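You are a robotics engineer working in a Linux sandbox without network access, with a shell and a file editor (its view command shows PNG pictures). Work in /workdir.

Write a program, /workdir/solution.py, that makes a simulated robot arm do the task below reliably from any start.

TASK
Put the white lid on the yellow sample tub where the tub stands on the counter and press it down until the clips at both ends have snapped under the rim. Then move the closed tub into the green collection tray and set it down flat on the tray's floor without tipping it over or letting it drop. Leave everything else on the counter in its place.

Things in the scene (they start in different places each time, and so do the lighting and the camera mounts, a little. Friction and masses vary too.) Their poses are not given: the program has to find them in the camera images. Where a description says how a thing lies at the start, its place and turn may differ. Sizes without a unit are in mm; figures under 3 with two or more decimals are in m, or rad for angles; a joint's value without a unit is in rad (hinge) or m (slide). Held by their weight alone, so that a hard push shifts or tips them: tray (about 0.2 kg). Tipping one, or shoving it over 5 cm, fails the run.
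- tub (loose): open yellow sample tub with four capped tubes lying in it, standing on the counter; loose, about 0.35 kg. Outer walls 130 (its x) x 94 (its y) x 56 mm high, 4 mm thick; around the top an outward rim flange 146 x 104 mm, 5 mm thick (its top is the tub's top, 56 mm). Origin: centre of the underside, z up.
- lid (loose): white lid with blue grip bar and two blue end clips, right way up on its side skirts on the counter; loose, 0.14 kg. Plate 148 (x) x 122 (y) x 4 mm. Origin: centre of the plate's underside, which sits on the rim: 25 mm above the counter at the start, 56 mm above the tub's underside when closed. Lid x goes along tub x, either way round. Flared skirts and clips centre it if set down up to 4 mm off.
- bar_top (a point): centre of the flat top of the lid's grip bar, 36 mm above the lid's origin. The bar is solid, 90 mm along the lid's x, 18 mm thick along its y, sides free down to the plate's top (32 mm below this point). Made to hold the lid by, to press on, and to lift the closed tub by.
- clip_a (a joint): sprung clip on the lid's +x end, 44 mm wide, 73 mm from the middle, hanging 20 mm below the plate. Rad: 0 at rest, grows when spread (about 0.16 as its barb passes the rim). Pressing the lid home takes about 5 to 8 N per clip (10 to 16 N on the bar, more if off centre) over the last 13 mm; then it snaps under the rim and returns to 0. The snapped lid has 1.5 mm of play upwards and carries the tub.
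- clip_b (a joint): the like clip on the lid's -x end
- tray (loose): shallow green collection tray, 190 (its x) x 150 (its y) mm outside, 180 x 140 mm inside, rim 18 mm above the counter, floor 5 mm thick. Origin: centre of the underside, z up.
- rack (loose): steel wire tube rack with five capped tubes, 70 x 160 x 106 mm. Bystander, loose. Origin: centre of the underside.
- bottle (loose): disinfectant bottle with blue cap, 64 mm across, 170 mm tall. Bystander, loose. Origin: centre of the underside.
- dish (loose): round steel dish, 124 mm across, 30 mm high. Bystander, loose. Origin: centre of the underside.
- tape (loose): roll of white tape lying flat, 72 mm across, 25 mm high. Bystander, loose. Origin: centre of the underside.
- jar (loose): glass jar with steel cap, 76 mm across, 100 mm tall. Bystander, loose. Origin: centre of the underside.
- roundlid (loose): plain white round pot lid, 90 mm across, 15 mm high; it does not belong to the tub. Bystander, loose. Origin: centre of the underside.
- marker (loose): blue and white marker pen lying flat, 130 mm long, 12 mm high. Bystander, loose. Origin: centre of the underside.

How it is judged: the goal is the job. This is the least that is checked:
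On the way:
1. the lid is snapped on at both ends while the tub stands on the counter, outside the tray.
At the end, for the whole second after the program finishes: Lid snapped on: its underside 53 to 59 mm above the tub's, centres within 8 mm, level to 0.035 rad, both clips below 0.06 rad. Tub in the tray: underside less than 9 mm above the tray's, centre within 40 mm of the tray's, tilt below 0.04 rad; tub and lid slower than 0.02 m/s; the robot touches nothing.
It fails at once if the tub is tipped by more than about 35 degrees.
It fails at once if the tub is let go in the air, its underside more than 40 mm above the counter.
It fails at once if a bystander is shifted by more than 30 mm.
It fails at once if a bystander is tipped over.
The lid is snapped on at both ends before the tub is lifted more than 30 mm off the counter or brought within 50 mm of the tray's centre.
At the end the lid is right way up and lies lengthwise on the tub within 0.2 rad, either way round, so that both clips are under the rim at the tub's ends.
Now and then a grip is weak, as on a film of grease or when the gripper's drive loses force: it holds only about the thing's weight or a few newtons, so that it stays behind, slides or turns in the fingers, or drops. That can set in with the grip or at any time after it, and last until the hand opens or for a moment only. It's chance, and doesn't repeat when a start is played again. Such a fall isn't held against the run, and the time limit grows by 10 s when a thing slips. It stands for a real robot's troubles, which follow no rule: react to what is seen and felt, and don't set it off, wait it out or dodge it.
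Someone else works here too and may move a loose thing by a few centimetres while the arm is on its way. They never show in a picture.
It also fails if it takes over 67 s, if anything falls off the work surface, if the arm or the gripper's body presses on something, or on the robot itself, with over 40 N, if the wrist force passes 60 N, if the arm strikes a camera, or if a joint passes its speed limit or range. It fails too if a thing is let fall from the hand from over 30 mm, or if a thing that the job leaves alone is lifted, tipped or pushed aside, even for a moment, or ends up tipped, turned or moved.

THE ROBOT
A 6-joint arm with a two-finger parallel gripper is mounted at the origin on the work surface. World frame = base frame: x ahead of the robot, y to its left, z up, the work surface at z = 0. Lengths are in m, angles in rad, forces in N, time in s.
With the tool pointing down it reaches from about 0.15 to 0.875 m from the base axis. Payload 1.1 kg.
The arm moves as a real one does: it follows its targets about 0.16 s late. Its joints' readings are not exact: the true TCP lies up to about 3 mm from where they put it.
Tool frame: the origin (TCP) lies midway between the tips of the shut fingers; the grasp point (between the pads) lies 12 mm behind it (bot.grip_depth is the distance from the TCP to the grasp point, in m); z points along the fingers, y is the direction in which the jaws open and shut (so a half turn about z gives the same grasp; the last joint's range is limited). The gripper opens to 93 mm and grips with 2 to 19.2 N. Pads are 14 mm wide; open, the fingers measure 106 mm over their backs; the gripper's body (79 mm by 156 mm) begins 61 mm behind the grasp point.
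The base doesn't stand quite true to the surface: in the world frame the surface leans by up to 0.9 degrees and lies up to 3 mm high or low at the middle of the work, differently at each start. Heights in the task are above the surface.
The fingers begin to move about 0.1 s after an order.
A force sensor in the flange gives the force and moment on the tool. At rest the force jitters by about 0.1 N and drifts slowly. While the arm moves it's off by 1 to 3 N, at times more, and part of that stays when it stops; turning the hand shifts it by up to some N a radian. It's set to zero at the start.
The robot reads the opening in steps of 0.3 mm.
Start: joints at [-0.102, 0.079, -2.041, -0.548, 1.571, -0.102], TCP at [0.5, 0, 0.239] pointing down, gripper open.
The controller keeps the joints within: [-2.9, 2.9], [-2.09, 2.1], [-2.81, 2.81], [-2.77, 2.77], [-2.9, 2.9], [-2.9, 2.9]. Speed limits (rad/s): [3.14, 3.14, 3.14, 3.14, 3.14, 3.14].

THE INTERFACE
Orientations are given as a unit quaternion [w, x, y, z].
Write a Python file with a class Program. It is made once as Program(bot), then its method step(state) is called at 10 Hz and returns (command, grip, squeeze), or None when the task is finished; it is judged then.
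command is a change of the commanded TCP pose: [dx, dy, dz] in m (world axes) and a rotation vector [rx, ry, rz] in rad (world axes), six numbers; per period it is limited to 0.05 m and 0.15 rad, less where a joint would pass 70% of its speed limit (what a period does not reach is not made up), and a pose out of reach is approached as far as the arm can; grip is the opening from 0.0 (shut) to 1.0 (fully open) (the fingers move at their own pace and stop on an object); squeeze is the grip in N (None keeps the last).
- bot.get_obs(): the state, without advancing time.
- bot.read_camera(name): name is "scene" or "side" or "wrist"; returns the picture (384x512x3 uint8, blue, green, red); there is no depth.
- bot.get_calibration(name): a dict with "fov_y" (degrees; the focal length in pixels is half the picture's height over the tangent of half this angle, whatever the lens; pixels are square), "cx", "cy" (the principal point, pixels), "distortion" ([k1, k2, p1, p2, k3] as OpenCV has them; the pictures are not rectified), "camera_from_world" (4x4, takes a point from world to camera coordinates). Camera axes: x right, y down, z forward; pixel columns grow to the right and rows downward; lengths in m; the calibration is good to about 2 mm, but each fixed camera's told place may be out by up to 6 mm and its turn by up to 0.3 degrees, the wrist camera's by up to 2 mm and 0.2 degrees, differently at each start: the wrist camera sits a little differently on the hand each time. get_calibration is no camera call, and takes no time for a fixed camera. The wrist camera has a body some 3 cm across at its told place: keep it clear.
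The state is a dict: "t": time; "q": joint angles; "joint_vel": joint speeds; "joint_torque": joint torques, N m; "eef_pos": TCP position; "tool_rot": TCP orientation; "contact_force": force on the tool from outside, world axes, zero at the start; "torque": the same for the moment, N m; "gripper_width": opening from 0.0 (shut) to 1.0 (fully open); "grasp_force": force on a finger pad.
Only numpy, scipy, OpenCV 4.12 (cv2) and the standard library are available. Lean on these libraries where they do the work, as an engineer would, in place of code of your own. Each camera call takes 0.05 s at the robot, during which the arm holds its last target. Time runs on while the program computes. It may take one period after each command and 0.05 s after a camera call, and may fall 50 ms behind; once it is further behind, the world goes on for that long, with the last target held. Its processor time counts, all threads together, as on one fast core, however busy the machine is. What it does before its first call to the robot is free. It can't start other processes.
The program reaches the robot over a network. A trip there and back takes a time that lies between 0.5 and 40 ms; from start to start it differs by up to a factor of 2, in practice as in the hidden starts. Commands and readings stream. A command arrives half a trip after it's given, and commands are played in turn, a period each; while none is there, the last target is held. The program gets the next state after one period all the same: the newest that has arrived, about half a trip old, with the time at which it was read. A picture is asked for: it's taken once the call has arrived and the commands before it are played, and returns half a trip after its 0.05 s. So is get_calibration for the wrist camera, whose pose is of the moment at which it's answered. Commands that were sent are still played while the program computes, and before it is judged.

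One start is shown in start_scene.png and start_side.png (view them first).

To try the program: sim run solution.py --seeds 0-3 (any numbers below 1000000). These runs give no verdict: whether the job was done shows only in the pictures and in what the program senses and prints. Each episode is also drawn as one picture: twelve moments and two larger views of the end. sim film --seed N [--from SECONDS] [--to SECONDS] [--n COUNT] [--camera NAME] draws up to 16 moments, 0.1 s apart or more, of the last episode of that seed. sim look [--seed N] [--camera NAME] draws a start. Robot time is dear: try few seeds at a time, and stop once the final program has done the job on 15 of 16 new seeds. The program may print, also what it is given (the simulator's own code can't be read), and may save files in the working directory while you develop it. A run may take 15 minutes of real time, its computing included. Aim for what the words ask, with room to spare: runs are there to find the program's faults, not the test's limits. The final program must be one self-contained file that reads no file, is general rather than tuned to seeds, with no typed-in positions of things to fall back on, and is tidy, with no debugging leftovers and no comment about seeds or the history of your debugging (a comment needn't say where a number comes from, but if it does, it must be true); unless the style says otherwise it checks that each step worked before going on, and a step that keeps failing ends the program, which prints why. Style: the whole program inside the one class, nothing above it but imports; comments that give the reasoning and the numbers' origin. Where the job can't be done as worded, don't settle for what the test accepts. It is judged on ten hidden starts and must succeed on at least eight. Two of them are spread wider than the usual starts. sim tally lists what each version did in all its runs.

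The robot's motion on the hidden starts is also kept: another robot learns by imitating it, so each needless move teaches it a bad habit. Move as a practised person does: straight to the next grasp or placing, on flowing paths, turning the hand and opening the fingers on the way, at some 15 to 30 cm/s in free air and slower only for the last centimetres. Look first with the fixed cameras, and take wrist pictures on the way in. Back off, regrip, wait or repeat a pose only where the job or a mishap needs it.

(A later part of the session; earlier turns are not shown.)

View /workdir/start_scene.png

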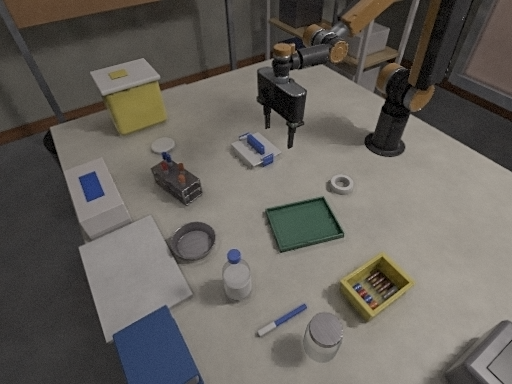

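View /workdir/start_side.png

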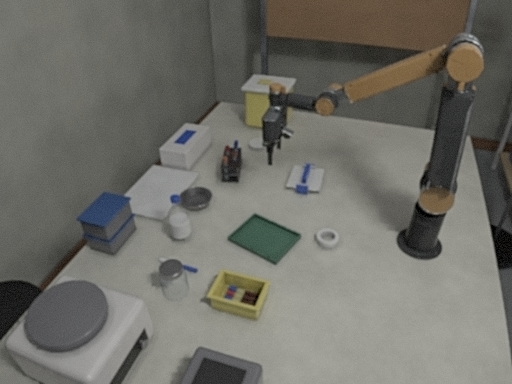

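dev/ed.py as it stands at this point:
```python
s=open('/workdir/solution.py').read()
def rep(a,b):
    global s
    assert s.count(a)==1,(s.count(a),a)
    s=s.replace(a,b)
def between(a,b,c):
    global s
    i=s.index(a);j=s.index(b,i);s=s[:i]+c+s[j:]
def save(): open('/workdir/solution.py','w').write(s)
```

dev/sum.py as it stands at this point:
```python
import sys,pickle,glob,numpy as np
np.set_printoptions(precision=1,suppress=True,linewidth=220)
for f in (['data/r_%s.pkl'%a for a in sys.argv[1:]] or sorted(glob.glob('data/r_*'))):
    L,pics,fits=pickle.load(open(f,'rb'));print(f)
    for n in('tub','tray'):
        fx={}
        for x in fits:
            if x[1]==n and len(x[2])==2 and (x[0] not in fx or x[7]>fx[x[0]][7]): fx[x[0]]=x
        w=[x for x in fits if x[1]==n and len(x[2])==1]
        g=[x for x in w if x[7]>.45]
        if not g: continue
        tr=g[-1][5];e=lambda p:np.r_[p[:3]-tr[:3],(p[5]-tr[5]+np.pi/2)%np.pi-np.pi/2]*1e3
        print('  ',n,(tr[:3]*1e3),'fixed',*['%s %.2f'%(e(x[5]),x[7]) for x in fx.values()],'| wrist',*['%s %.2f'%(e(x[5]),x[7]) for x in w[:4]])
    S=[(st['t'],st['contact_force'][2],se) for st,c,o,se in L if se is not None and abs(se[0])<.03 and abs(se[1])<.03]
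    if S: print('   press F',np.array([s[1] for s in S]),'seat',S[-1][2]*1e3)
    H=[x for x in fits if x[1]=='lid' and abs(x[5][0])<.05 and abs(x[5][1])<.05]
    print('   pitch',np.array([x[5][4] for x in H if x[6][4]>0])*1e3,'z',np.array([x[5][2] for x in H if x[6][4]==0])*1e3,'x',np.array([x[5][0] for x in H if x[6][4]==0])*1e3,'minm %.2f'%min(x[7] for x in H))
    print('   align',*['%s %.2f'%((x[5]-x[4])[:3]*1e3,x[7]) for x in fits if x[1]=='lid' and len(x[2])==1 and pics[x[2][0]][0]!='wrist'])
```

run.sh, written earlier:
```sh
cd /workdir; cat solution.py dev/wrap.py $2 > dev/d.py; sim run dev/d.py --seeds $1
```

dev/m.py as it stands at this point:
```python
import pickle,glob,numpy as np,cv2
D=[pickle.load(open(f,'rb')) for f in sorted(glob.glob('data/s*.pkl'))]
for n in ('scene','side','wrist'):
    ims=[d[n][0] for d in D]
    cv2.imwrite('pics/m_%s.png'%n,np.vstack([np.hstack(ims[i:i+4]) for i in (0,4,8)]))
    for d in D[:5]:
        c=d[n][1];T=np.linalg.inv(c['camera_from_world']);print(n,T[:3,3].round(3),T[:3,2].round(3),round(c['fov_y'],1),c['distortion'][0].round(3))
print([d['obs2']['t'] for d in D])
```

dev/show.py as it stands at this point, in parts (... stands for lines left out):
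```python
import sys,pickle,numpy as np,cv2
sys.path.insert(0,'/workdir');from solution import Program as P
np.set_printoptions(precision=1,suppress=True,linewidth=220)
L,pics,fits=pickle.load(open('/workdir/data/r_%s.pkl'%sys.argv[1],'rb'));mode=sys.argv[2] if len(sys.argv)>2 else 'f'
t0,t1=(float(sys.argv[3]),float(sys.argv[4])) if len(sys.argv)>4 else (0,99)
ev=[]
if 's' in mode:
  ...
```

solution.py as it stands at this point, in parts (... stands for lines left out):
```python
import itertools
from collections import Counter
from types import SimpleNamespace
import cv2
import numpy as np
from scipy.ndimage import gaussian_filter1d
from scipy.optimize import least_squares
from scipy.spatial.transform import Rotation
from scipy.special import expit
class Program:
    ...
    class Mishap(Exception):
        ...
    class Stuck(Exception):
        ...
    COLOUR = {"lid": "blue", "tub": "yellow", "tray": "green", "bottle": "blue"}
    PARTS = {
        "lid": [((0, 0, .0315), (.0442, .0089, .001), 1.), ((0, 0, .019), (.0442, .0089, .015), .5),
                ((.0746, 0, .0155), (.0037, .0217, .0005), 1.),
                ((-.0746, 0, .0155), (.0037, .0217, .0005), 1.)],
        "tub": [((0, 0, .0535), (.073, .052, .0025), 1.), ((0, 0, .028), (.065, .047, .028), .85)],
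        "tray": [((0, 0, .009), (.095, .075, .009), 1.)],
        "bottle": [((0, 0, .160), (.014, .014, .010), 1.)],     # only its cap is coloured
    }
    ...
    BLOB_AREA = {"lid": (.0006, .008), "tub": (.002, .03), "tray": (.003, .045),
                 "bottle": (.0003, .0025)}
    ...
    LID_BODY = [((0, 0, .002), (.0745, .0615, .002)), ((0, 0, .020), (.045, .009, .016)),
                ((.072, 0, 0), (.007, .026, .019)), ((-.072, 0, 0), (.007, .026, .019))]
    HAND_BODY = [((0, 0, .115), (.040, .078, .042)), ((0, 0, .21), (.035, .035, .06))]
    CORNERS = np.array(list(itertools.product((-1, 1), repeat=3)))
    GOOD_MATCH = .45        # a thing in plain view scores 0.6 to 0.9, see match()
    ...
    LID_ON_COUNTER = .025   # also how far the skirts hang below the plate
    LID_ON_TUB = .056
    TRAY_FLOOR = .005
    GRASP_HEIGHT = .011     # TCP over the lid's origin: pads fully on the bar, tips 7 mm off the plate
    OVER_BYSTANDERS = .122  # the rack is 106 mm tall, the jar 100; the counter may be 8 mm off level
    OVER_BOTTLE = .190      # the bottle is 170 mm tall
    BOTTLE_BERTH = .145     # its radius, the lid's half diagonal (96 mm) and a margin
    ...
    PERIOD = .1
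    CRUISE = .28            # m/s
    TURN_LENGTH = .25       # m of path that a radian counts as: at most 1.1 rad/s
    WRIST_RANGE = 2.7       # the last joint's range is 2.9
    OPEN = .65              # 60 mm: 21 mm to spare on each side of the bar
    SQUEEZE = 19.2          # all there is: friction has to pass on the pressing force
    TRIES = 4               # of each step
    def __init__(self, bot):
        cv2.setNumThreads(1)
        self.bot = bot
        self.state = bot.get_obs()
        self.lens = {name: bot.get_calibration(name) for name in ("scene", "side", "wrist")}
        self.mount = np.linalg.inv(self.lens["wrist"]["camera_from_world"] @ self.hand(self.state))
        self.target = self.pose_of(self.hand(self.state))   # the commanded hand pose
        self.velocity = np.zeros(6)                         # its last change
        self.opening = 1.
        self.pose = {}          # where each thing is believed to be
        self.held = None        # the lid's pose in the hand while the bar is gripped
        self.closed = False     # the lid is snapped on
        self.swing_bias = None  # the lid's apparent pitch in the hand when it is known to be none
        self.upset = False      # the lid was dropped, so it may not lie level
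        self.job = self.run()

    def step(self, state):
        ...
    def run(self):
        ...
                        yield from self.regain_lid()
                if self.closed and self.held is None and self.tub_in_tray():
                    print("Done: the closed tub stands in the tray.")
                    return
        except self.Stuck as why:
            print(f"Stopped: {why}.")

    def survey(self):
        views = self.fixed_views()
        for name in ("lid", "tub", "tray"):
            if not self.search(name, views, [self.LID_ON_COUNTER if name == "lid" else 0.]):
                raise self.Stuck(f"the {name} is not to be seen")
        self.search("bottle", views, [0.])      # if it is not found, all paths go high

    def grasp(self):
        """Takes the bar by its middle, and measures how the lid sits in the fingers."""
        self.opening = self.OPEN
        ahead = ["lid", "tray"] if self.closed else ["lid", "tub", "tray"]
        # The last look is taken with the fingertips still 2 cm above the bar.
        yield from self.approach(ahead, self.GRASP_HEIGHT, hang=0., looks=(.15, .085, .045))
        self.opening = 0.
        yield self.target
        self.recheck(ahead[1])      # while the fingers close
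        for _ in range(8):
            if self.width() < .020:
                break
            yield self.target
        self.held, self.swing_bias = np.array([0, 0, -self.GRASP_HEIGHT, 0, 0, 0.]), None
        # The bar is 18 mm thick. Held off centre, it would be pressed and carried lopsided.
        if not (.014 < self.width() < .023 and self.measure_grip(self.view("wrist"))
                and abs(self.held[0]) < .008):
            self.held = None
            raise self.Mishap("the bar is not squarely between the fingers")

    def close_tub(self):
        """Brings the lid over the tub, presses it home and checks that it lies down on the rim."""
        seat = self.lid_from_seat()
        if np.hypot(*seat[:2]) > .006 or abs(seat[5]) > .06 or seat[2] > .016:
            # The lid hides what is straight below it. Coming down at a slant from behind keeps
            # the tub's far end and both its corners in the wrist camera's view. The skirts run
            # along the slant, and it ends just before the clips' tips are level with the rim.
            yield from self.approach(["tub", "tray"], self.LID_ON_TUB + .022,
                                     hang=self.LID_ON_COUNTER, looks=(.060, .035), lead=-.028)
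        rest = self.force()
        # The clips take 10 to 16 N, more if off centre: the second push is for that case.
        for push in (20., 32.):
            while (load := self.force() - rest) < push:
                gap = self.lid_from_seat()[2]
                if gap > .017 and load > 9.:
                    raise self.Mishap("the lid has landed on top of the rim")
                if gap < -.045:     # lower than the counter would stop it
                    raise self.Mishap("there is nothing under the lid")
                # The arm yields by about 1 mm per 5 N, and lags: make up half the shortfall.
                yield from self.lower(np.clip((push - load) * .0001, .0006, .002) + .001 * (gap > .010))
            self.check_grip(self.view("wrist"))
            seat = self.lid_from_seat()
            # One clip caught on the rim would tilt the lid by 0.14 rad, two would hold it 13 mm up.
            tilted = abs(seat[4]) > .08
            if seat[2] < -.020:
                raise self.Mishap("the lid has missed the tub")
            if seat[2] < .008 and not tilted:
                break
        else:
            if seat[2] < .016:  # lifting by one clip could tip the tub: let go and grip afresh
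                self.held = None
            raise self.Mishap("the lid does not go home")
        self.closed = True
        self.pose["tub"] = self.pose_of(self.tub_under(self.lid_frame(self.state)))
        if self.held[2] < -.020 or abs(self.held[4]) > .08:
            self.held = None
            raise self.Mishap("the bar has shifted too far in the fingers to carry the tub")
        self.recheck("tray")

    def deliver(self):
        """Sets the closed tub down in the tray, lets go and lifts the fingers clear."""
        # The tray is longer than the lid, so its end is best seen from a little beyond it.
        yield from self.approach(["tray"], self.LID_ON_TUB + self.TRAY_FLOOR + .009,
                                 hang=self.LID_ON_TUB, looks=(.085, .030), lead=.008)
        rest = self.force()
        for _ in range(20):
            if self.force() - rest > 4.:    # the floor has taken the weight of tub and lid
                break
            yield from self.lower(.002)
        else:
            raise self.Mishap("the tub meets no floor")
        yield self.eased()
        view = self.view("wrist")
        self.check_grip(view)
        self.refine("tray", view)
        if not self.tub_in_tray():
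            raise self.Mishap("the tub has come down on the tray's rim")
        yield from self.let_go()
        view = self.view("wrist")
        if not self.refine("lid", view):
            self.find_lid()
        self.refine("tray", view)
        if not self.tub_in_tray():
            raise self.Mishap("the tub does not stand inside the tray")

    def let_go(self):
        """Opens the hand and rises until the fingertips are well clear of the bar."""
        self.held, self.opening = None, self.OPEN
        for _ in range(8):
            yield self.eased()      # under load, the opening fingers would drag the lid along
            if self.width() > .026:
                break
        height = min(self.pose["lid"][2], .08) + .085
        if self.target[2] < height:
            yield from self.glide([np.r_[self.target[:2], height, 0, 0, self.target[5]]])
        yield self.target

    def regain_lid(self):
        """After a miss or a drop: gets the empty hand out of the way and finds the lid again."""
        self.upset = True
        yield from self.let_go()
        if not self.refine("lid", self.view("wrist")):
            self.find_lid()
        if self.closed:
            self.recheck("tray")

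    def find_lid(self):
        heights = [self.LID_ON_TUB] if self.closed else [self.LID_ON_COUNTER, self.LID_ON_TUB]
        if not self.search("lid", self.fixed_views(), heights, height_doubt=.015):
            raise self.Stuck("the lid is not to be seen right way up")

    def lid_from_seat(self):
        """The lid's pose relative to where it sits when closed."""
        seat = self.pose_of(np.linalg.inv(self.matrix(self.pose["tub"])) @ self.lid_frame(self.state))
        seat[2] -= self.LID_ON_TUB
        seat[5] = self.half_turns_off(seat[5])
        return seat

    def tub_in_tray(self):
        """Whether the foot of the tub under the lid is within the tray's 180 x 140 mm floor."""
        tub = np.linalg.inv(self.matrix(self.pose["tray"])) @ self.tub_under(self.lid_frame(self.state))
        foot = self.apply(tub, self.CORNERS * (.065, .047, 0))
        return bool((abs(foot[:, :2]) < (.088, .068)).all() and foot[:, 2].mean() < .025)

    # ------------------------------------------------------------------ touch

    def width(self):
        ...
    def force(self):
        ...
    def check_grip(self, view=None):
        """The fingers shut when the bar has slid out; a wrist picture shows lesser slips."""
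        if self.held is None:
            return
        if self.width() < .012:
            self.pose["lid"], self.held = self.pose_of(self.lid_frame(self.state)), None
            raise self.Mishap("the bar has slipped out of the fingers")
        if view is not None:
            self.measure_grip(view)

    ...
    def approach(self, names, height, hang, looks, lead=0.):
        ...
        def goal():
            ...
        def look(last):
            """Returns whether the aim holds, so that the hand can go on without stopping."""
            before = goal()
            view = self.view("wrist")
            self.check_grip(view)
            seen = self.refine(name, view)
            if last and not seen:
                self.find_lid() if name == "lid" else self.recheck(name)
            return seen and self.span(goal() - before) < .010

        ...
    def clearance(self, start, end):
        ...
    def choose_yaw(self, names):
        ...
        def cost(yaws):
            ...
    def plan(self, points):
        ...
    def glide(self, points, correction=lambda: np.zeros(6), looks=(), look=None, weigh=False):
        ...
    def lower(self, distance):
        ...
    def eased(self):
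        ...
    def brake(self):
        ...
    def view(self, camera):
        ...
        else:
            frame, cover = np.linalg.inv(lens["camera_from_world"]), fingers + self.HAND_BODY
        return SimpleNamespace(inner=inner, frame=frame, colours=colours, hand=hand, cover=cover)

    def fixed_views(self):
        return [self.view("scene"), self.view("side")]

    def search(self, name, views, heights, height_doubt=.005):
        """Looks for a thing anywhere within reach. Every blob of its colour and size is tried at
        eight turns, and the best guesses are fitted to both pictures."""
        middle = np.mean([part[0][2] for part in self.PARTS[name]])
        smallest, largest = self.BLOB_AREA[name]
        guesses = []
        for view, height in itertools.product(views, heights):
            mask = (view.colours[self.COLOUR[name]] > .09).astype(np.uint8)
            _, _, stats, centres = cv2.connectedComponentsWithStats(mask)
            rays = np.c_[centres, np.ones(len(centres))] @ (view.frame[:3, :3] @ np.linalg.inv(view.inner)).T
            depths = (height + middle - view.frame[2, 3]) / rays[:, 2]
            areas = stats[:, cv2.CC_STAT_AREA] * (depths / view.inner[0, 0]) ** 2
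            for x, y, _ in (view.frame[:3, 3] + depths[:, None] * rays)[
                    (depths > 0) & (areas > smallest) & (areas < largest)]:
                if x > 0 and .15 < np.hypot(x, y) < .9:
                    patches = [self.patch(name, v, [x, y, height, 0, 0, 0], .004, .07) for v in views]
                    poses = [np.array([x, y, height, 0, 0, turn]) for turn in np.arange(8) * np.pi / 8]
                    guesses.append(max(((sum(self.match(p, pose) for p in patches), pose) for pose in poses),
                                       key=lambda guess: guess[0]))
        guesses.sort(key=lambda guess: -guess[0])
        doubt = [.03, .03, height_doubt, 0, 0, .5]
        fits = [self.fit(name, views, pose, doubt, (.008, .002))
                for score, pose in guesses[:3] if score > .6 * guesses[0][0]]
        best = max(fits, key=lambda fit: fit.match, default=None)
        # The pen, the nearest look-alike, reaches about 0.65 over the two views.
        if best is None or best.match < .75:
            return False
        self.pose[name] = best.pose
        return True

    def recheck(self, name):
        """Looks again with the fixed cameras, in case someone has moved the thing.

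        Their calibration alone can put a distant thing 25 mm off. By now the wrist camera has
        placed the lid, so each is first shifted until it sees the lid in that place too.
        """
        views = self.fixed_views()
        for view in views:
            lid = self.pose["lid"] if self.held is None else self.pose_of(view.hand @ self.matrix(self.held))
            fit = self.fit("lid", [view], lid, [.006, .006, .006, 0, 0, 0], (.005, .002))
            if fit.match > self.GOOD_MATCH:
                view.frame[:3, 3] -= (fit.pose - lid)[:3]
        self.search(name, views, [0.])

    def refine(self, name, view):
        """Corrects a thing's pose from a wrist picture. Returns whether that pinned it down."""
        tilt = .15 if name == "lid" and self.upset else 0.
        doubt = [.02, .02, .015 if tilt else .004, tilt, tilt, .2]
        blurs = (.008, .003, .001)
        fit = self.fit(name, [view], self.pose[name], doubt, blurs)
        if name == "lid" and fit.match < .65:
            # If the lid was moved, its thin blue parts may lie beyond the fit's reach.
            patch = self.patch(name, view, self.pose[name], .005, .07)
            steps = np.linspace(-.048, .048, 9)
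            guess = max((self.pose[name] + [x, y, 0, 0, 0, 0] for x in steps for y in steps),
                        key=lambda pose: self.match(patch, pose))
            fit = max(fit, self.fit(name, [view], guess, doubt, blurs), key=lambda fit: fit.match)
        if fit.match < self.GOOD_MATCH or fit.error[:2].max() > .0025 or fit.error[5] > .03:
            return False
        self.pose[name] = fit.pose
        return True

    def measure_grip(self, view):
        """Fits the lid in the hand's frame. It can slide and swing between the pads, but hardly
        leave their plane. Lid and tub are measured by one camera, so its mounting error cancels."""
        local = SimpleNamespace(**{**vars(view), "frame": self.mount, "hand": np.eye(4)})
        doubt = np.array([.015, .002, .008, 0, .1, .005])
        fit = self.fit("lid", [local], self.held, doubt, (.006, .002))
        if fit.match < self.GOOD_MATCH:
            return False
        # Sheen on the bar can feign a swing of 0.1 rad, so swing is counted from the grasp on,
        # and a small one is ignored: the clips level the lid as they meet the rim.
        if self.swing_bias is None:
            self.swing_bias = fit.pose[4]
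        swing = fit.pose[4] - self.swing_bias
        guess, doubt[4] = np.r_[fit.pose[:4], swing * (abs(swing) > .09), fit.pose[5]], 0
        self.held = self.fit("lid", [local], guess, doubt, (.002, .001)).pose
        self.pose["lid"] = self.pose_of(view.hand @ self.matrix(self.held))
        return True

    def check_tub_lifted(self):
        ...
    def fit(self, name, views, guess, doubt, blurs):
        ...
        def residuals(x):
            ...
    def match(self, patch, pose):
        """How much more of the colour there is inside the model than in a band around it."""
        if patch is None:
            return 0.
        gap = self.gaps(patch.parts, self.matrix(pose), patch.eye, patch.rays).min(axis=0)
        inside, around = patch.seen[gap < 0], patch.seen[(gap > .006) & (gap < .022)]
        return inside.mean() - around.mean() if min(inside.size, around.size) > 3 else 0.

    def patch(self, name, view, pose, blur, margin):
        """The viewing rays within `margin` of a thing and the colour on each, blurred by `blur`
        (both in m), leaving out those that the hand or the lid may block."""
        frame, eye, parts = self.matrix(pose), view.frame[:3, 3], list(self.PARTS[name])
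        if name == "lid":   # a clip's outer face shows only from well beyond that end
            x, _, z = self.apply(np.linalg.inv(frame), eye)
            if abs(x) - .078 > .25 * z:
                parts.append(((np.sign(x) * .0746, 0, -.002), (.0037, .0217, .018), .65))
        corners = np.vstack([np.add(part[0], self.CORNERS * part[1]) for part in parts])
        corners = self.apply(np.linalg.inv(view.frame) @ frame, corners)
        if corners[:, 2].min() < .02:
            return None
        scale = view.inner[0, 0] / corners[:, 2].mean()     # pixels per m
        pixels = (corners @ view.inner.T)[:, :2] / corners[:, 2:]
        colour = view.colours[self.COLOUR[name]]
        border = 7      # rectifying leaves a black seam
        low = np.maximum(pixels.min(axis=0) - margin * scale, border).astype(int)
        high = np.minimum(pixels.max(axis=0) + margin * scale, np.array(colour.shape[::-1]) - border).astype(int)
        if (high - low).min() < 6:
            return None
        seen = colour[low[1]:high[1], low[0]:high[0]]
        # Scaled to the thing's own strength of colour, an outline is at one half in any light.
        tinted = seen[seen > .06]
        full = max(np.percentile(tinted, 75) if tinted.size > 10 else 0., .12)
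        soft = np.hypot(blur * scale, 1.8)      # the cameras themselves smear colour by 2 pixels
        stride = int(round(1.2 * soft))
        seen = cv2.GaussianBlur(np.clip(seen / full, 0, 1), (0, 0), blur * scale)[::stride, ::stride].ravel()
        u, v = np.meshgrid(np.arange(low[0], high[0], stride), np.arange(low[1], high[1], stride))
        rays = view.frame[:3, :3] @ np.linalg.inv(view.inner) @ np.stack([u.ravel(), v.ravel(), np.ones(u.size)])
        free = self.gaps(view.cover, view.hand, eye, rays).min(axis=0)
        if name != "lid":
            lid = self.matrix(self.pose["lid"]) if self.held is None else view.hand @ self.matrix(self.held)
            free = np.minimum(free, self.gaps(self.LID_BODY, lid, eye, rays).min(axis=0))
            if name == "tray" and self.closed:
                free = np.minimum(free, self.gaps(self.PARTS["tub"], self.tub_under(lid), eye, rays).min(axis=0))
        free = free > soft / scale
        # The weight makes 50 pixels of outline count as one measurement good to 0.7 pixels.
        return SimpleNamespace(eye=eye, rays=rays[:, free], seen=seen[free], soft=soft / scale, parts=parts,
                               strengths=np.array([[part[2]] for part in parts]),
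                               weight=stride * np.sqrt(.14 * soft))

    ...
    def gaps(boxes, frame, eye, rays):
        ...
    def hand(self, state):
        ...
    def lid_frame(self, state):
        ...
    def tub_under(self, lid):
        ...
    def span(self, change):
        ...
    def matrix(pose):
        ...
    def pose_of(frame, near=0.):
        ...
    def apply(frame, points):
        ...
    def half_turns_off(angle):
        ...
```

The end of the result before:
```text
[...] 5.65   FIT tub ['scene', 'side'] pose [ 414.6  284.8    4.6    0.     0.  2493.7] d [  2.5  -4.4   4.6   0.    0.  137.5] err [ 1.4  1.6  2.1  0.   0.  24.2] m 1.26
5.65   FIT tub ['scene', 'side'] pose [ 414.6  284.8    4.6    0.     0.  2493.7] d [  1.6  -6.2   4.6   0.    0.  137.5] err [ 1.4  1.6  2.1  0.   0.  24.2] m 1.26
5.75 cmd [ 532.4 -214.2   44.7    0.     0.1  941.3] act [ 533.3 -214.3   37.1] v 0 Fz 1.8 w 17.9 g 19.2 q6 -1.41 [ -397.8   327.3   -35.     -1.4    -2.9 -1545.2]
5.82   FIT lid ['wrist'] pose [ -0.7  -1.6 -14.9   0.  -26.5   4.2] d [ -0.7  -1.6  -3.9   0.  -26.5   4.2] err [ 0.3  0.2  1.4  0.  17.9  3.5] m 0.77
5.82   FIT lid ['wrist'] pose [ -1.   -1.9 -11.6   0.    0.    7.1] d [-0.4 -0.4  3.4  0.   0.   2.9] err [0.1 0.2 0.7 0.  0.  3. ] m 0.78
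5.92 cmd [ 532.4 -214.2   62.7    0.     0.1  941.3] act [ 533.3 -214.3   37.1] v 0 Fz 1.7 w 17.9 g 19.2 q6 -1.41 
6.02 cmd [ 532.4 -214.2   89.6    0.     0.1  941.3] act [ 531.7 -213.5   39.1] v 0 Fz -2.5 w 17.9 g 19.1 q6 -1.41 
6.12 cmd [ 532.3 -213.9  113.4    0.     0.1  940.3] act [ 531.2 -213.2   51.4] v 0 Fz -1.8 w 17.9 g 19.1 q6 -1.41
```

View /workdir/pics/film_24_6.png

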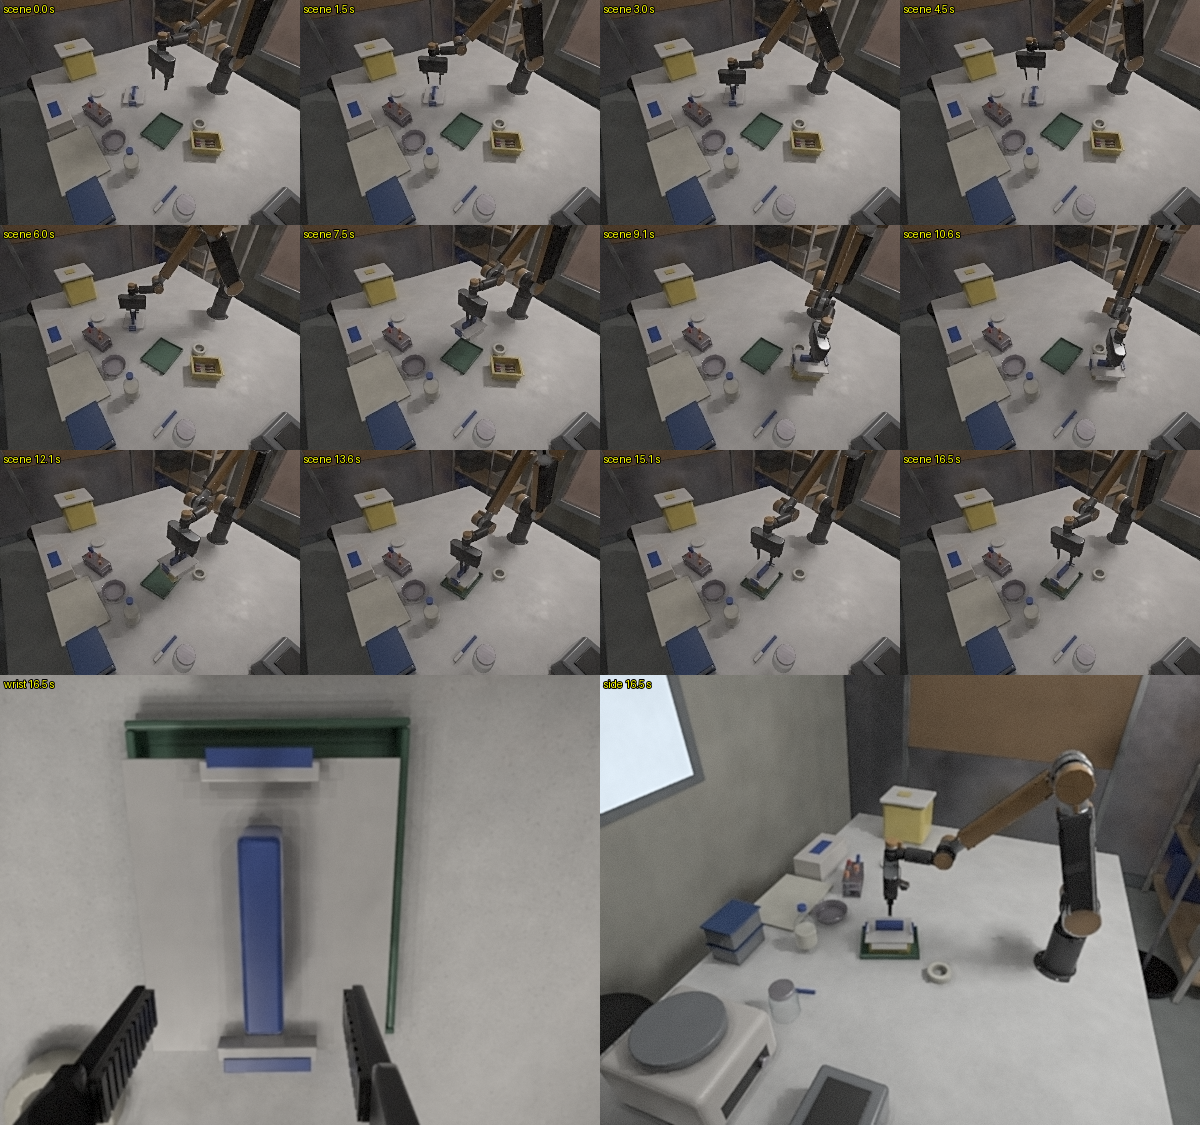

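```bash
cd /workdir; cat > dev/off.py <<'E'
import sys,pickle,glob,numpy as np,cv2,copy
sys.path.insert(0,'/workdir');from solution import Program as P
from scipy.spatial.transform import Rotation as R
from types import SimpleNamespace as NS
np.set_printoptions(precision=1,suppress=True,linewidth=220)
def mk(pic,mount=None):
    c,t,im,hand,frame,K,dist,cover=pic
    class B:
        def get_obs(s): return {'t':0,'eef_pos':hand[:3,3],'tool_rot':R.from_matrix(hand[:3,:3]*(1,-1,-1)).as_quat(scalar_first=True),'gripper_width':(abs(cover[0][0][1])-.006)*2/.093}
        def read_camera(s,n): return im
        def get_calibration(s,n): return {'fov_y':np.degrees(2*np.arctan(192/K[0,0])),'cx':K[0,2],'cy':K[1,2],'distortion':dist,'camera_from_world':np.linalg.inv(frame)}
    p=P(B());return p,p.view(c)
E
cat > dev/t5.py <<'E'
from off import *
for f in sorted(glob.glob('data/r_*')):
    L,pics,fits=pickle.load(open(f,'rb'));print(f)
    al=[x for x in fits if x[1]=='lid' and len(x[2])==1 and pics[x[2][0]][0]!='wrist']
    for a,b in zip(al[::2],al[1::2]):
        name='tray' if a[10] else 'tub';tr=[x for x in fits if x[1]==name and len(x[2])==1 and x[7]>.45][-1][5];out=[]
        for mode,sd in(('n',0),('t',.006),('t',.02),('r',.02)):
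            vs=[]
            for k,x in enumerate((a,b)):
                pic=list(pics[x[2][0]]);pic[4]=pics[k][4];p,v=mk(pic);p.pose=dict(x[8]);p.held=x[9];p.closed=x[10];lid=x[4]
                if sd:
                    ft=p.fit('lid',[v],lid,[sd]*3+[0]*3,(.005,.002));d=(ft.pose-lid)[:3]
                    if ft.match>.45:
                        if mode=='t': v.frame[:3,3]-=d
                        else: v.frame[:3,:3]=R.align_vectors([lid[:3]-v.frame[:3,3]],[ft.pose[:3]-v.frame[:3,3]])[0].as_matrix()@v.frame[:3,:3]
                vs.append(v)
            p.search(name,vs,[0.]);e=p.pose[name]-tr;e[5]=p.half_turns_off(e[5]);out.append(e[[0,1,2,5]]*1e3)
        ft=p.fit('lid',vs,lid,[.005,.005,.005,0,.15,0],(.005,.002))
        print('  ',name,*out,'tilt',ft.pose[4].round(3),ft.error[4].round(3),round(ft.match,2))
    # set-down
    tr=[x for x in fits if x[1]=='tray' and len(x[2])==1]
    t=tr[-2][0];print('   setdown',[(round(st['eef_pos'][2]*1e3-61+tr[-3][9][2]*1e3-tr[-3][5][2]*1e3,1),round(st['contact_force'][2],1)) for st,*_ in L if t-.8<st['t']<t+.35].__repr__().replace('np.float64',''))
E
PYTHONPATH=dev python3 dev/t5.py
```

```text
Traceback (most recent call last):
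  File "/workdir/dev/t5.py", line 1, in <module>
    from off import *
  File "/workdir/dev/off.py", line 1, in <module>
    import sys,pickle,glob,numpy as np,cv2,copy
ModuleNotFoundError: No module named 'cv2'
```

```bash
cd /workdir; python3 dev/t5.py
```

```text
data/r_521_116.pkl
   tub [1.  0.6 5.7 1.9] [ 0.  -1.1  5.2  4.3] [-0.4 -3.2  4.7  4.9] [-0.1 -2.   5.5  4.5] tilt -0.011 0.059 1.17
   tray [ -0.7   6.3  11.1 -10.9] [ 1.2  4.6  9.  -3.3] [ 1.5  1.4  8.5 -2.2] [ 0.7  4.1  7.6 -7.1] tilt -0.032 0.047 1.27
   setdown [((10.5), (-5.9)), ((9.6), (-5.2)), ((7.5), (-5.9)), ((5.3), (-5.2)), ((3.3), (-4.7)), ((1.9), (-2.2)), ((1.4), (5.3)), ((1.0), (9.8)), ((1.5), (4.0)), ((0.5), (-0.4))]
data/r_533_-217.pkl
   tub [ 2.1 -3.2  0.2  6.4] [ 2.5 -2.4  1.5  9.2] [ 2.5 -2.4  1.5 10.4] [ 2.4 -2.3  1.4  7.9] tilt 0.004 0.061 1.33
   tub [ 2.1 -3.2  0.2  5.7] [ 2.5 -2.2  2.3  8.6] [ 2.6 -2.4  2.7 10.8] [ 2.5 -2.3  2.2  8.3] tilt -0.047 0.058 1.39
   tray [ 0.1 -7.5 -2.3 15.3] [-3.9 -6.4 -2.  18.1] [-4.6 -6.4 -1.1 20.3] [-5.1 -6.7 -1.5 20.8] tilt -0.006 0.056 1.31
   setdown [((17.5), (-4.0)), ((13.0), (-4.6)), ((10.8), (-4.2)), ((9.4), (-4.2)), ((7.4), (-3.9)), ((5.5), (-3.4)), ((4.3), (3.6)), ((3.7), (8.2)), ((4.0), (4.5)), ((3.1), (0.3)), ((3.0), (0.0))]
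data/r_543_64.pkl
   tub [ 1.9 -1.5  3.8 11.7] [ 1.6 -1.2  4.2 12.8] [ 1.6 -1.5  4.2 10.9] [ 1.6 -1.3  4.2 12.3] tilt -0.019 0.054 1.05
   tray [ -5.6  -7.2   0.4 -35.2] [ -5.4  -7.1   0.3 -34.9] [ -5.5  -8.9   0.4 -32. ] [ -5.5  -6.6   0.4 -34.6] tilt -0.008 0.049 1.03
   setdown [((10.4), (-5.3)), ((9.4), (-4.1)), ((7.5), (-4.9)), ((5.3), (-5.0)), ((3.2), (-4.4)), ((1.7), (-3.0)), ((0.6), (9.1)), ((0.6), (15.1)), ((0.7), (4.1)), ((-0.4), (-0.4))]
data/r_563_-328.pkl
   tub [-0.8 -2.2  4.7  0.1] [-1.1 -2.1  5.   0.1] [-1.2 -2.   5.4  1.1] [-1.1 -2.   4.9 -0.3] tilt -0.039 0.061 1.43
   tray [ 2.8 -3.3  8.7 33.8] [ 5.6 -0.9  8.1 31.3] [ 5.7 -1.1  8.2 30.6] [ 5.6 -0.7  7.7 31.7] tilt -0.035 0.049 1.37
   setdown [((26.8), (-4.9)), ((18.5), (-5.6)), ((13.5), (-5.9)), ((10.9), (-5.4)), ((9.2), (-5.1)), ((7.3), (-4.8)), ((5.7), (-1.3)), ((4.9), (6.6)), ((5.0), (3.5)), ((4.3), (0.2))]
data/r_579_-69.pkl
   tub [ -2.2  -5.   -5.  149.7] [-1.2 -6.  -3.3 88.5] [ -0.2  -7.4  -2.9 154.7] [  0.1  -7.6  -2.7 156.4] tilt -0.05 0.074 1.4
   tray [-1.8 -1.5  7.5 12.1] [-0.8 -1.6  9.9 14.5] [ 3.5 -0.1  8.4 19.6] [ 1.4 -0.7  8.5 19.8] tilt -0.023 0.052 1.0
   setdown [((15.7), (-5.1)), ((12.1), (-5.5)), ((10.5), (-4.8)), ((9.4), (-4.8)), ((7.4), (-4.2)), ((5.2), (-3.7)), ((4.2), (-1.0)), ((3.6), (6.8)), ((3.6), (4.2)), ((2.7), (-0.5))]
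data/r_649_106.pkl
   tub [ 6.9 22.9  2.4 -8.2] [ 3.  16.  -0.2 -8.1] [ 2.  14.9 -1.4  2.2] [ 0.7 12.  -1.8 -9.1] tilt -0.018 0.071 1.41
   tray [ 5.5  3.1 10.3 13.3] [ 4.4 -1.9  7.4 12.8] [ 3.6 -4.1  6.3 11.2] [ 3.8 -3.2  7.5 14.7] tilt -0.028 0.06 1.16
   setdown [((31.1), (-5.0)), ((21.1), (-5.1)), ((15.0), (-5.4)), ((11.8), (-5.3)), ((10.5), (-4.7)), ((9.9), (-3.3)), ((8.6), (0.9)), ((8.0), (5.6)), ((7.9), (3.4)), ((6.7), (0.0))]
```

```bash
cd /workdir; python3 - <<'E'
import sys;sys.path.insert(0,'dev')
from ed import *
rep('''        self.swing_bias = None  # the lid's apparent pitch in the hand when it is known to be none
''','')
rep('''        self.held, self.swing_bias = np.array([0, 0, -self.GRASP_HEIGHT, 0, 0, 0.]), None
''','''        self.held = np.array([0, 0, -self.GRASP_HEIGHT, 0, 0, 0.])
''')
between('''        # Sheen on the bar can feign''','''        self.held = self.fit("lid", [local], guess''','''        # Sheen on the bar can feign a swing of 0.1 rad, so only a larger one is believed.
        # A small one does no harm: the clips level the lid as they meet the rim.
        swing = fit.pose[4] if abs(fit.pose[4]) > .17 else 0.
        guess, doubt[4] = np.r_[fit.pose[:4], swing, fit.pose[5]], 0
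''')
between('''    def survey(''','''    def grasp(''','''    def survey(self):
        views = self.fixed_views()
        # These three are known to be there, so one clear view of each is enough.
        for name, height in (("lid", self.LID_ON_COUNTER), ("tub", 0.), ("tray", 0.)):
            if not self.search(name, views, [height], enough=self.GOOD_MATCH):
                raise self.Stuck(f"the {name} is not to be seen")
        self.search("bottle", views)    # if it is not found, all paths go high

''')
rep("        self.recheck(ahead[1])      # while the fingers close\n","        # While the fingers close: has someone moved the next thing?\n        self.search(ahead[1], self.aligned_views())\n")
rep("if np.hypot(*seat[:2]) > .006 or abs(seat[5]) > .06 or seat[2] > .016:","# After a slip the lid may already lie in place, centred by its skirts.\n        if np.hypot(*seat[:2]) > .012 or abs(seat[5]) > .12 or not -.020 < seat[2] < .016:")
between('''            self.check_grip(self.view("wrist"))
            seat =''','''    def deliver(''','''            self.check_grip(self.view("wrist"))
            gap = self.lid_from_seat()[2]
            if gap < -.020:
                raise self.Mishap("the lid has missed the tub")
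            # Both clips still up would hold the lid 13 mm high; one caught on the rim would tilt
            # it by 0.14 rad, which the fixed cameras measure to 0.05, as they see both its ends.
            views = self.aligned_views()
            lid = self.pose["lid"]
            level = self.fit("lid", views, np.r_[lid[:3], 0, 0, lid[5]], [.005] * 3 + [0, .15, 0], (.005, .002))
            if gap < .008 and abs(level.pose[4]) < .09:
                break
        else:
            if gap < .016:      # lifting by one clip could tip the tub: let go and grip afresh
                self.held = None
            raise self.Mishap("the lid does not go home")
        self.closed = True
        self.pose["tub"] = self.pose_of(self.tub_under(self.matrix(lid)))
        self.search("tray", views)
        if self.held[2] < -.022 or self.held[4]:
            self.held = None
            raise self.Mishap("the bar has shifted too far in the fingers to carry the tub")

''')
rep("self.TRAY_FLOOR + .009,","self.TRAY_FLOOR + .012,")
between('''        self.refine("tray", view)
        if not self.tub_in_tray():
            raise self.Mishap("the tub has come''','''    def let_go(''','''        self.locate("tray", view)
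        if not self.tub_in_tray():
            raise self.Mishap("the tub has come down on the tray's rim")
        yield from self.let_go()
        view = self.view("wrist")
        self.locate("lid", view)
        self.locate("tray", view)
        if not self.tub_in_tray():
            raise self.Mishap("the tub does not stand inside the tray")

''')
rep("height = min(self.pose[\"lid\"][2], .08) + .085","height = self.pose[\"lid\"][2] + .085")
between('''        if not self.refine("lid", self.view("wrist")):''','''    def lid_from_seat(''','''        found = self.find_lid()
        view = self.view("wrist")
        if not (self.refine("lid", view) or found):
            raise self.Stuck("the lid is not to be seen right way up")
        if self.closed:
            self.locate("tray", view)

''')
rep('''            self.pose["lid"], self.held = self.pose_of(self.lid_frame(self.state)), None
''','''            self.pose["lid"], self.held = self.pose_of(self.lid_frame(self.state)), None
            self.pose["lid"][2] = self.LID_ON_TUB if self.closed else self.LID_ON_COUNTER
''')
rep('''            seen = self.refine(name, view)
            if last and not seen:
                self.find_lid() if name == "lid" else self.recheck(name)
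''','''            seen = self.locate(name, view) if last else self.refine(name, view)
''')
rep("def search(self, name, views, heights, height_doubt=.005):","def search(self, name, views, heights=(0.,), height_doubt=.005, enough=.75):")
rep('''        eight turns, and the best guesses are fitted to both pictures."""''','''        eight turns, and the best guesses are fitted to both pictures. The two matches must add up
        to `enough`: the pen, the nearest look-alike, reaches about 0.65."""''')
rep('''        # The pen, the nearest look-alike, reaches about 0.65 over the two views.
        if best is None or best.match < .75:''','''        if best is None or best.match < enough:''')
between('''    def recheck(''','''    def refine(''','''    def find_lid(self):
        heights = [self.LID_ON_TUB] if self.closed else [self.LID_ON_COUNTER, self.LID_ON_TUB]
        return self.search("lid", self.fixed_views(), heights, height_doubt=.015)

    def locate(self, name, view):
        """Like refine(), but asks the fixed cameras if the wrist picture does not show the thing."""
        if self.refine(name, view):
            return True
        if name == "lid":
            self.find_lid()
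        else:
            self.search(name, self.aligned_views())
        return False

''')
rep('''    def search(self''','''    def aligned_views(self):
        """The fixed cameras' calibration alone can put a distant thing 25 mm off. Once the wrist
        camera has placed the lid, each is turned until it sees the lid in that place too."""
        views = self.fixed_views()
        for view in views:
            lid = self.pose["lid"] if self.held is None else self.pose_of(view.hand @ self.matrix(self.held))
            fit = self.fit("lid", [view], lid, [.015, .015, .015, 0, 0, 0], (.005, .002))
            if fit.match > self.GOOD_MATCH:
                eye = view.frame[:3, 3]
                turn, _ = Rotation.align_vectors(lid[:3] - eye, fit.pose[:3] - eye)
                view.frame[:3, :3] = turn.as_matrix() @ view.frame[:3, :3]
        return views

    def search(self''')
between('''        if patch is None:
            return 0.''','''    def patch(''','''        blind = .3      # out of view is neither for nor against
        if patch is None:
            return blind
        gap = self.gaps(patch.parts, self.matrix(pose), patch.eye, patch.rays).min(axis=0)
        inside, around = patch.seen[gap < 0], patch.seen[(gap > .006) & (gap < .022)]
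        return inside.mean() - around.mean() if min(inside.size, around.size) > 3 else blind

''')
save()
E
cat > dev/moved.py <<'E'

_Q=Program
class Program(_Q):
    def approach(s,names,*a,**k):
        n=names[0];s.done_=getattr(s,'done_',set())
        if n not in s.done_:
            s.done_.add(n);r=np.random.default_rng(int(abs(s.pose[n][0])*1e6));an=r.uniform(0,6.28);m=r.uniform(.025,.045)
            s.pose[n]=s.pose[n]+[m*np.cos(an),m*np.sin(an),0,0,0,r.uniform(-.25,.25)];print('fake',n,round(m,3),round(an-s.pose[n][5],2))
        yield from super().approach(names,*a,**k)
E
sed -i 's/^import sys,pickle,numpy as np,cv2$/&/' dev/show.py; rm data/r_*; bash dev/run.sh 8-13 dev/moved.py; python3 dev/sum.py; python3 - <<'E'
import sys;sys.path.insert(0,'dev')
from off import *
for f in sorted(glob.glob('data/s*.pkl')):
    d=pickle.load(open(f,'rb'))
    class B:
        def get_obs(s): return d['obs']
        def read_camera(s,n): return d[n][0]
        def get_calibration(s,n): return d[n][1]
    p=P(B());p.survey();print({k:v[[0,1,5]]*1e3 for k,v in p.pose.items()}.values())
E
```

```text
seed 8: ran (16.23 s, 0.48 s of it while the program computed)
  peaks (forces smoothed over 0.04 s; joint_speed as a share of its limit): {'wrist_N': 23.59, 'joint_speed': 0.44}; upsets: ['lid was moved 16 mm at 1.3 s']
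  printed:
    fake lid 0.037 4.58
    fake tub 0.028 1.62
    fake tray 0.029 3.46
    Done: the closed tub stands in the tray.
    log 374_302
seed 9: ran (15.36 s, 0.45 s of it while the program computed)
  peaks (forces smoothed over 0.04 s; joint_speed as a share of its limit): {'wrist_N': 25.57, 'joint_speed': 0.38}; upsets: ['lid was moved 22 mm at 1.6 s']
  printed:
    fake lid 0.025 -0.23
    fake tub 0.032 2.26
    fake tray 0.036 5.2
    Done: the closed tub stands in the tray.
    log 528_419
seed 10: ran (22.72 s, 0.62 s of it while the program computed)
  peaks (forces smoothed over 0.04 s; joint_speed as a share of its limit): {'wrist_N': 45.61, 'joint_speed': 0.41}
  printed:
    fake lid 0.039 1.79
    fake tub 0.039 3.79
    6.8 s, closing the tub: something is in the way
    7.3 s, closing the tub: something is in the way
    10.6 s, closing the tub: the bar has shifted too far in the fingers to carry the tub
    fake tray 0.037 5.79
    Done: the closed tub stands in the tray.
    log 573_-109
seed 11: ran (16.69 s, 0.33 s of it while the program computed)
  peaks (forces smoothed over 0.04 s; joint_speed as a share of its limit): {'wrist_N': 22.95, 'joint_speed': 0.48}
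  printed:
    fake lid 0.029 -0.57
    fake tub 0.037 2.16
    fake tray 0.026 1.18
    Done: the closed tub stands in the tray.
    log 509_282
seed 12: ran (16.62 s, 0.34 s of it while the program computed)
  peaks (forces smoothed over 0.04 s; joint_speed as a share of its limit): {'wrist_N': 21.59, 'joint_speed': 0.44}
  printed:
    fake lid 0.032 2.07
    fake tub 0.034 -0.03
    fake tray 0.041 1.44
    Done: the closed tub stands in the tray.
    log 483_-382
seed 13: ran (18.0 s, 0.7 s of it while the program computed)
  peaks (forces smoothed over 0.04 s; joint_speed as a share of its limit): {'wrist_N': 21.59, 'joint_speed': 0.42}; upsets: ['lid was moved 32 mm at 0.8 s']
  printed:
    fake lid 0.025 1.94
    fake tub 0.036 0.17
    fake tray 0.03 4.8
    Done: the closed tub stands in the tray.
    log 598_135
seed 8 drawn, picture: /workdir/pics/film_30_8.png
seed 9 drawn, picture: /workdir/pics/film_30_9.png
seed 10 drawn, picture: /workdir/pics/film_30_10.png
seed 11 drawn, picture: /workdir/pics/film_30_11.png
seed 12 drawn, picture: /workdir/pics/film_30_12.png
seed 13 drawn, picture: /workdir/pics/film_30_13.png
6 run
data/r_374_302.pkl
   tub [ 477.3 -388.7   -3. ] fixed [ -3.1  -8.8   2.9 -66.6] 1.33 [ -4.3   5.7   3.8 -41.8] 1.38 | wrist [  44.9 -100.6  -76.8 -246.8] 0.20 [-0.3 -0.4 -0.  -1.7] 0.77 [0. 0. 0. 0.] 0.78
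   tray [592.2  45.5  -8.2] fixed [  1.5 -10.7   1.6   8.4] 1.34 [ 2.9 -6.5  2.  19.1] 1.31 | wrist [  1.6   2.2  -0.4 -13.3] 0.91 [ 0.6 -0.  -1.7  6.9] 0.90 [-0.3 -0.4  1.   0.1] 0.86 [0. 0. 0. 0.] 0.81
   press F [-0.9 -1.1 -0.9 -1.2 -1.  -0.7 -0.3  1.6  4.   2.8  0.2 -1.4  2.1 12.  16.7 18.9 20.6] seat [  0.4  -4.   -1.9 -12.3  -0.8   5. ]
   pitch [ -9.2  34.   26.9  31.5  -0.3 -29.  -28.6 -26.5] z [-11.7 -14.7 -15.5 -15.8 -14.1 -10.6 -10.5 -11.4] x [-0.7 -1.1 -1.2 -1.3 -1.  -0.7 -0.7 -0.8] minm 0.71
   align [ 4.6 -3.8 -1.2] 0.72 [-3.1 -6.8  5.7] 0.61 [-0.8 -4.2  4.5] 0.59 [-4.2 -6.9  8.7] 0.27
data/r_483_-382.pkl
   tub [633.   90.8   0.1] fixed [  1.9   0.7   3.2 -14.9] 1.36 [  1.5  -1.4   1.8 -13.4] 1.37 [ 0.6 -1.4 -2.4 -3.1] 1.27 [ 3.  -3.2 -0.3 54.2] 1.21 | wrist [ 12.2  19.9   1.9 183.3] 0.30 [ 15.1  23.1  -6.5 174.7] 0.30 [  5.2  -7.6  -2.3 -37. ] 0.30 [-0.  -0.1 -0.3 -0.3] 0.65
   tray [486.1 399.5  -7.7] fixed [ 3.4 -1.6  1.9  5.2] 1.65 [ 3.4 -3.6  1.9 10.8] 1.70 | wrist [ -0.5   2.1   2.3 -14.4] 0.84 [-0.2 -0.   1.5 -0.6] 0.80 [ 0.1 -0.8  1.2  0.9] 0.87 [0. 0. 0. 0.] 0.85
   press F [-1.9 -1.6 -1.1 -1.  -0.6  0.4  1.9  4.3  3.5  1.6  4.7  2.9 12.2 16.9 18.6] seat [  3.4  -1.5   0.3  -4.6 -13.1   0.3]
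   pitch [ 44.4 -25.1 -16.1 -27.  -24.7 -26.8 -27.   -0.4   4.1   1.2] z [-14.8 -11.7 -11.4 -11.1 -11.5 -11.5 -11.1 -11.6 -11.6 -11.3] x [-0.8 -0.7 -0.7 -0.6 -0.8 -0.8 -0.8 -0.8 -0.7 -0.7] minm 0.73
   align [-0.9  1.2  0.8] 0.70 [ 3.   1.6 -1.2] 0.66 [-2.8 -1.3 -1.2] 0.68 [ 2.1  3.9 -0.7] 0.60 [-1.6 -0.1 -0.1] 0.73 [ 2.7  3.9 -3.1] 0.55 [-1.2  0.2 -0.8] 0.66 [ 3.   3.6 -2. ] 0.48
data/r_509_282.pkl
   tub [ 328.9 -398.1   -4.1] fixed [7.5 2.3 5.3 2.4] 1.51 [ 3.  15.4  3.7 31.9] 1.26 | wrist [   3.1   14.1    6.1 -246. ] 0.64 [  0.7   0.5   0.7 -11.3] 0.77 [0. 0. 0. 0.] 0.72
   tray [584.5  19.2  -9.8] fixed [ 3.4 -0.9 10.5 17.8] 1.60 [-1.2 -3.9  5.4 15.4] 1.60 | wrist [0.8 1.9 0.1 7.3] 0.85 [-0.6 -0.5 -1.2  8. ] 0.82 [ 0.  -0.6  0.8  3.9] 0.89 [0. 0. 0. 0.] 0.89
   press F [-1.4 -0.8 -1.  -1.5 -1.2 -0.9  0.9  2.3  3.   3.4  3.2  3.2  9.5 15.7 19.7] seat [ -3.7   0.5  -1.2  -2.1 -14.3   0.4]
   pitch [-94.7 -20.2 -33.  -27.1 -34.7  20.2  24.6 -10.3] z [-13.5 -10.1 -11.5 -12.1 -11.  -11.5 -11.9 -12.1] x [1.4 1.4 1.2 1.2 1.2 1.3 1.3 1.3] minm 0.67
   align [ 0.8 -7.   2.6] 0.77 [ 5.6 -3.   4.6] 0.64 [ 2.5  0.5 -1.1] 0.58 [ 7.3 -3.   5.5] 0.71
data/r_528_419.pkl
   tub [459.5  62.6  -2.1] fixed [ 1.   9.   3.2 -3.5] 1.33 [-3.4 -4.7 -0.3 32.7] 0.72 | wrist [-2.3  1.3  1.1  0.2] 0.46 [-0.4 -0.2  0.5 -1.4] 0.59 [0. 0. 0. 0.] 0.55
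   tray [ 442.6 -371.4   -3.7] fixed [-3.5  8.5  1.5  7.9] 1.62 [15.2 17.8 11.8 35.3] 1.12 | wrist [ 0.7  2.2 11.6 -0.6] 0.86 [-0.4 -0.   2.2  2.7] 0.81 [-0.5 -0.5  0.5  3.2] 0.81 [-1.1 -0.4  0.8  2.2] 0.82
   press F [-2.  -1.7 -1.3 -1.3 -1.8 -1.9 -1.2  0.8  2.2  2.2 -0.7 -0.  -1.3  9.6 19.6] seat [-1.3 -2.5 -3.4  8.4 -6.1 -1.7]
   pitch [ 89.6  67.4  89.8  55.7  77.8 -11.1  -4.  -13.3 -24.1] z [-15.6 -15.2 -16.2 -16.3 -15.5 -13.2 -12.4 -11.8 -11.9] x [-0.2 -0.3 -0.6 -0.5 -0.3 -0.4 -0.3 -0.2 -0.1] minm 0.71
   align [-1.3  2.5 -0.4] 0.62 [ 2.1  6.1 -3.7] 0.69 [-4.5  1.4  2.5] 0.71 [ 2.4  3.9 -4. ] 0.70
data/r_573_-109.pkl
   tub [415.2 437.   -0.7] fixed [-21.3   1.8   3.2 -57.7] 1.30 [-19.7   1.    4.2 -56.7] 1.31 | wrist [    7.     25.2   -44.9 -1354.9] 0.75 [ -20.2   50.3  -71.3 -276.5] 0.66 [-15.2  -3.  -24.7 -62.2] 0.71 [  1.4  -0.1  -0.6 -55.3] 0.79
   tray [ 545.2 -315.6   -7.6] fixed [-1.4 -0.4  3.2 -6.4] 1.62 [-2.4 -9.5  2.5 17.1] 1.56 [-1.3 -9.3  5.5 23.4] 1.54 [-4.  -7.7  1.6 13.6] 1.57 [ -0.5 -11.    6.3  -0.3] 1.58 | wrist [-2.4 -9.5  2.5 17.1] 0.30 [  -3.4  -33.6    1.6 -177.3] 0.82 [   3.1  -31.     1.6 -162.4] 0.30 [-0.1 -0.3  0.3  1.9] 0.81
   press F [ 9.9 -1.6 -1.7 -1.4 -1.1  0.2  3.2  7.   3.1 13.3 17.5 19.3] seat [ 5.5  2.6  4.4 11.5 34.8 -5.7]
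   pitch [ 24.4  45.7  55.1 351.8 315.8 383.2 409.1 466.1  62.   -3.8   4.5   4.3   7.9   1.5] z [-12.9 -12.9 -12.7  17.   -3.7  -2.9  -3.5  -7.1 -16.1 -15.  -15.3 -15.1 -15.5 -15.1] x [ 0.1  0.   0.1 -1.2 -5.6 -6.6 -7.3 -9.1 -1.1 -1.1 -1.2 -1.1 -1.1 -1.1] minm 0.69
   align [-0.9  1.1  0.3] 0.65 [-2.3  1.7 -1.5] 0.73 [ 0.2  1.9 -0.9] 0.77 [ 1.3  5.1 -1. ] 0.72 [4.9 2.5 3.7] 0.70 [ 0.8  6.1 -2.5] 0.63 [ 2.2  2.2 -2.2] 0.69 [ 1.4  1.2 -3.7] 0.44 [-0.6  4.  -4.7] 0.58 [-0.9  2.9 -6.2] 0.53
data/r_598_135.pkl
   tub [459.3 459.4  -1.1] fixed [-3.   1.1  4.8 -0.6] 1.37 [-1.6  1.3  4.   1.3] 1.36 [-0.7 -3.7 -4.6 44. ] 1.46 | wrist [  16.1   30.     4.5 -176.6] 0.30 [  16.8   11.8    4.  -130.5] 0.30 [-0.1  0.4 -0.3 -2.3] 0.72 [0. 0. 0. 0.] 0.75
   tray [ 453.  -354.2   -5.8] fixed [-8.4 -2.   4.7 19.2] 1.64 [ 0.4 -0.9  6.7 10.8] 1.36 | wrist [  8.6 -29.9   6.7 124.2] 0.30 [ 1.  -1.4  5.4 -0.1] 0.84 [-0.1 -0.3  0.9  2.2] 0.86 [-0.6 -0.6  0.9  3.9] 0.85
   press F [-1.4 -1.2 -0.9 -0.2 -0.7  0.   1.2  3.1  3.1  0.3  4.2  3.7 10.6 13.8 16.1 18.  19.3] seat [  4.3   1.7  -0.5   7.1 -14.9   1.4]
   pitch [ 38.1 -31.9 -56.8 -44.7 -49.7 -42.1  -0.5 -29.1 -42.8 -55.6] z [-12.8 -13.  -13.7 -14.9 -14.9 -14.2 -14.2 -14.2 -14.3 -13.6] x [ 0.  -0.2 -0.2 -0.5 -0.5 -0.4 -0.3 -0.3 -0.3 -0.2] minm 0.68
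   align [-1.5 -0.1  0.8] 0.66 [-2.1 -0.4  1.2] 0.77 [-6.2  0.9 -0.7] 0.70 [-1.5  0.6  1.4] 0.78 [-4.6  1.3 -0.2] 0.73 [-2.3  1.3  1.2] 0.76
dict_values([array([ 482.9,   14.8, 2163.3]), array([ 388.7,  241.2, 1756.6]), array([ 384.2, -429.3, 2660.7]), array([743. , 193. , 522.1])])
dict_values([array([ 649.1,  106.8, 1904.9]), array([ 424. , -382.9,  377.5]), array([ 554.9,  357. , 2797.8]), array([778.6, 216.2, 820.4])])
dict_values([array([542.4,  64.4, 173.3]), array([444.7, 260. , 376.5]), array([ 387. , -327.6,  363. ]), array([771.6, 227.6, 529.8])])
dict_values([array([ 535.7,  336. , 1673.1]), array([421.1,  80.9, -39.5]), array([ 380.5, -222.3,   67.1]), array([712.5, 182.2, 711.6])])
dict_values([array([ 578.9,  -69.6, 1214.8]), array([ 448.4, -327.2,  176.9]), array([523.7, 366.8, 319.6]), array([759. , 211.6, 547.6])])
dict_values([array([ 521. ,  115.6, 2880.1]), array([446.5, 435.5, 356.7]), array([ 486. , -395.6, 2905.9]), array([773.6, 238.1, 978. ])])
dict_values([array([ 562.9, -328.3, 2233.9]), array([399. , 452.6, 205.5]), array([ 432.8,   46.8, 2878.1]), array([754.8, 196.5, 870.3])])
dict_values([array([ 531.6, -218.9,  931.3]), array([ 414.4,  283.9, 2490.1]), array([531.8,  86.1, 363.2]), array([775.5, 197. , 582.9])])
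dict_values([array([373.6, 302.4, -76.8]), array([ 474.4, -397.7,  936.7]), array([ 593.5,   34.3, 2907.2]), array([ 743.3,  159.6, 1120.7])])
dict_values([array([ 528.2,  419.5, 2723. ]), array([ 460.6,   71.6, 1809.2]), array([ 439. , -362.7, 2869.3]), array([717.8, 216.5, 532.9])])
dict_values([array([ 572.7, -109.7, 1781. ]), array([394. , 438.8, 110.2]), array([ 544. , -316.2, -163.6]), array([ 770.6,  190.8, 1031.4])])
dict_values([array([ 509.5,  282.3, 1386.4]), array([ 336.6, -396. , 2411.7]), array([587.9,  18. ,  15.5]), array([763.8, 185.1, 725.5])])
```

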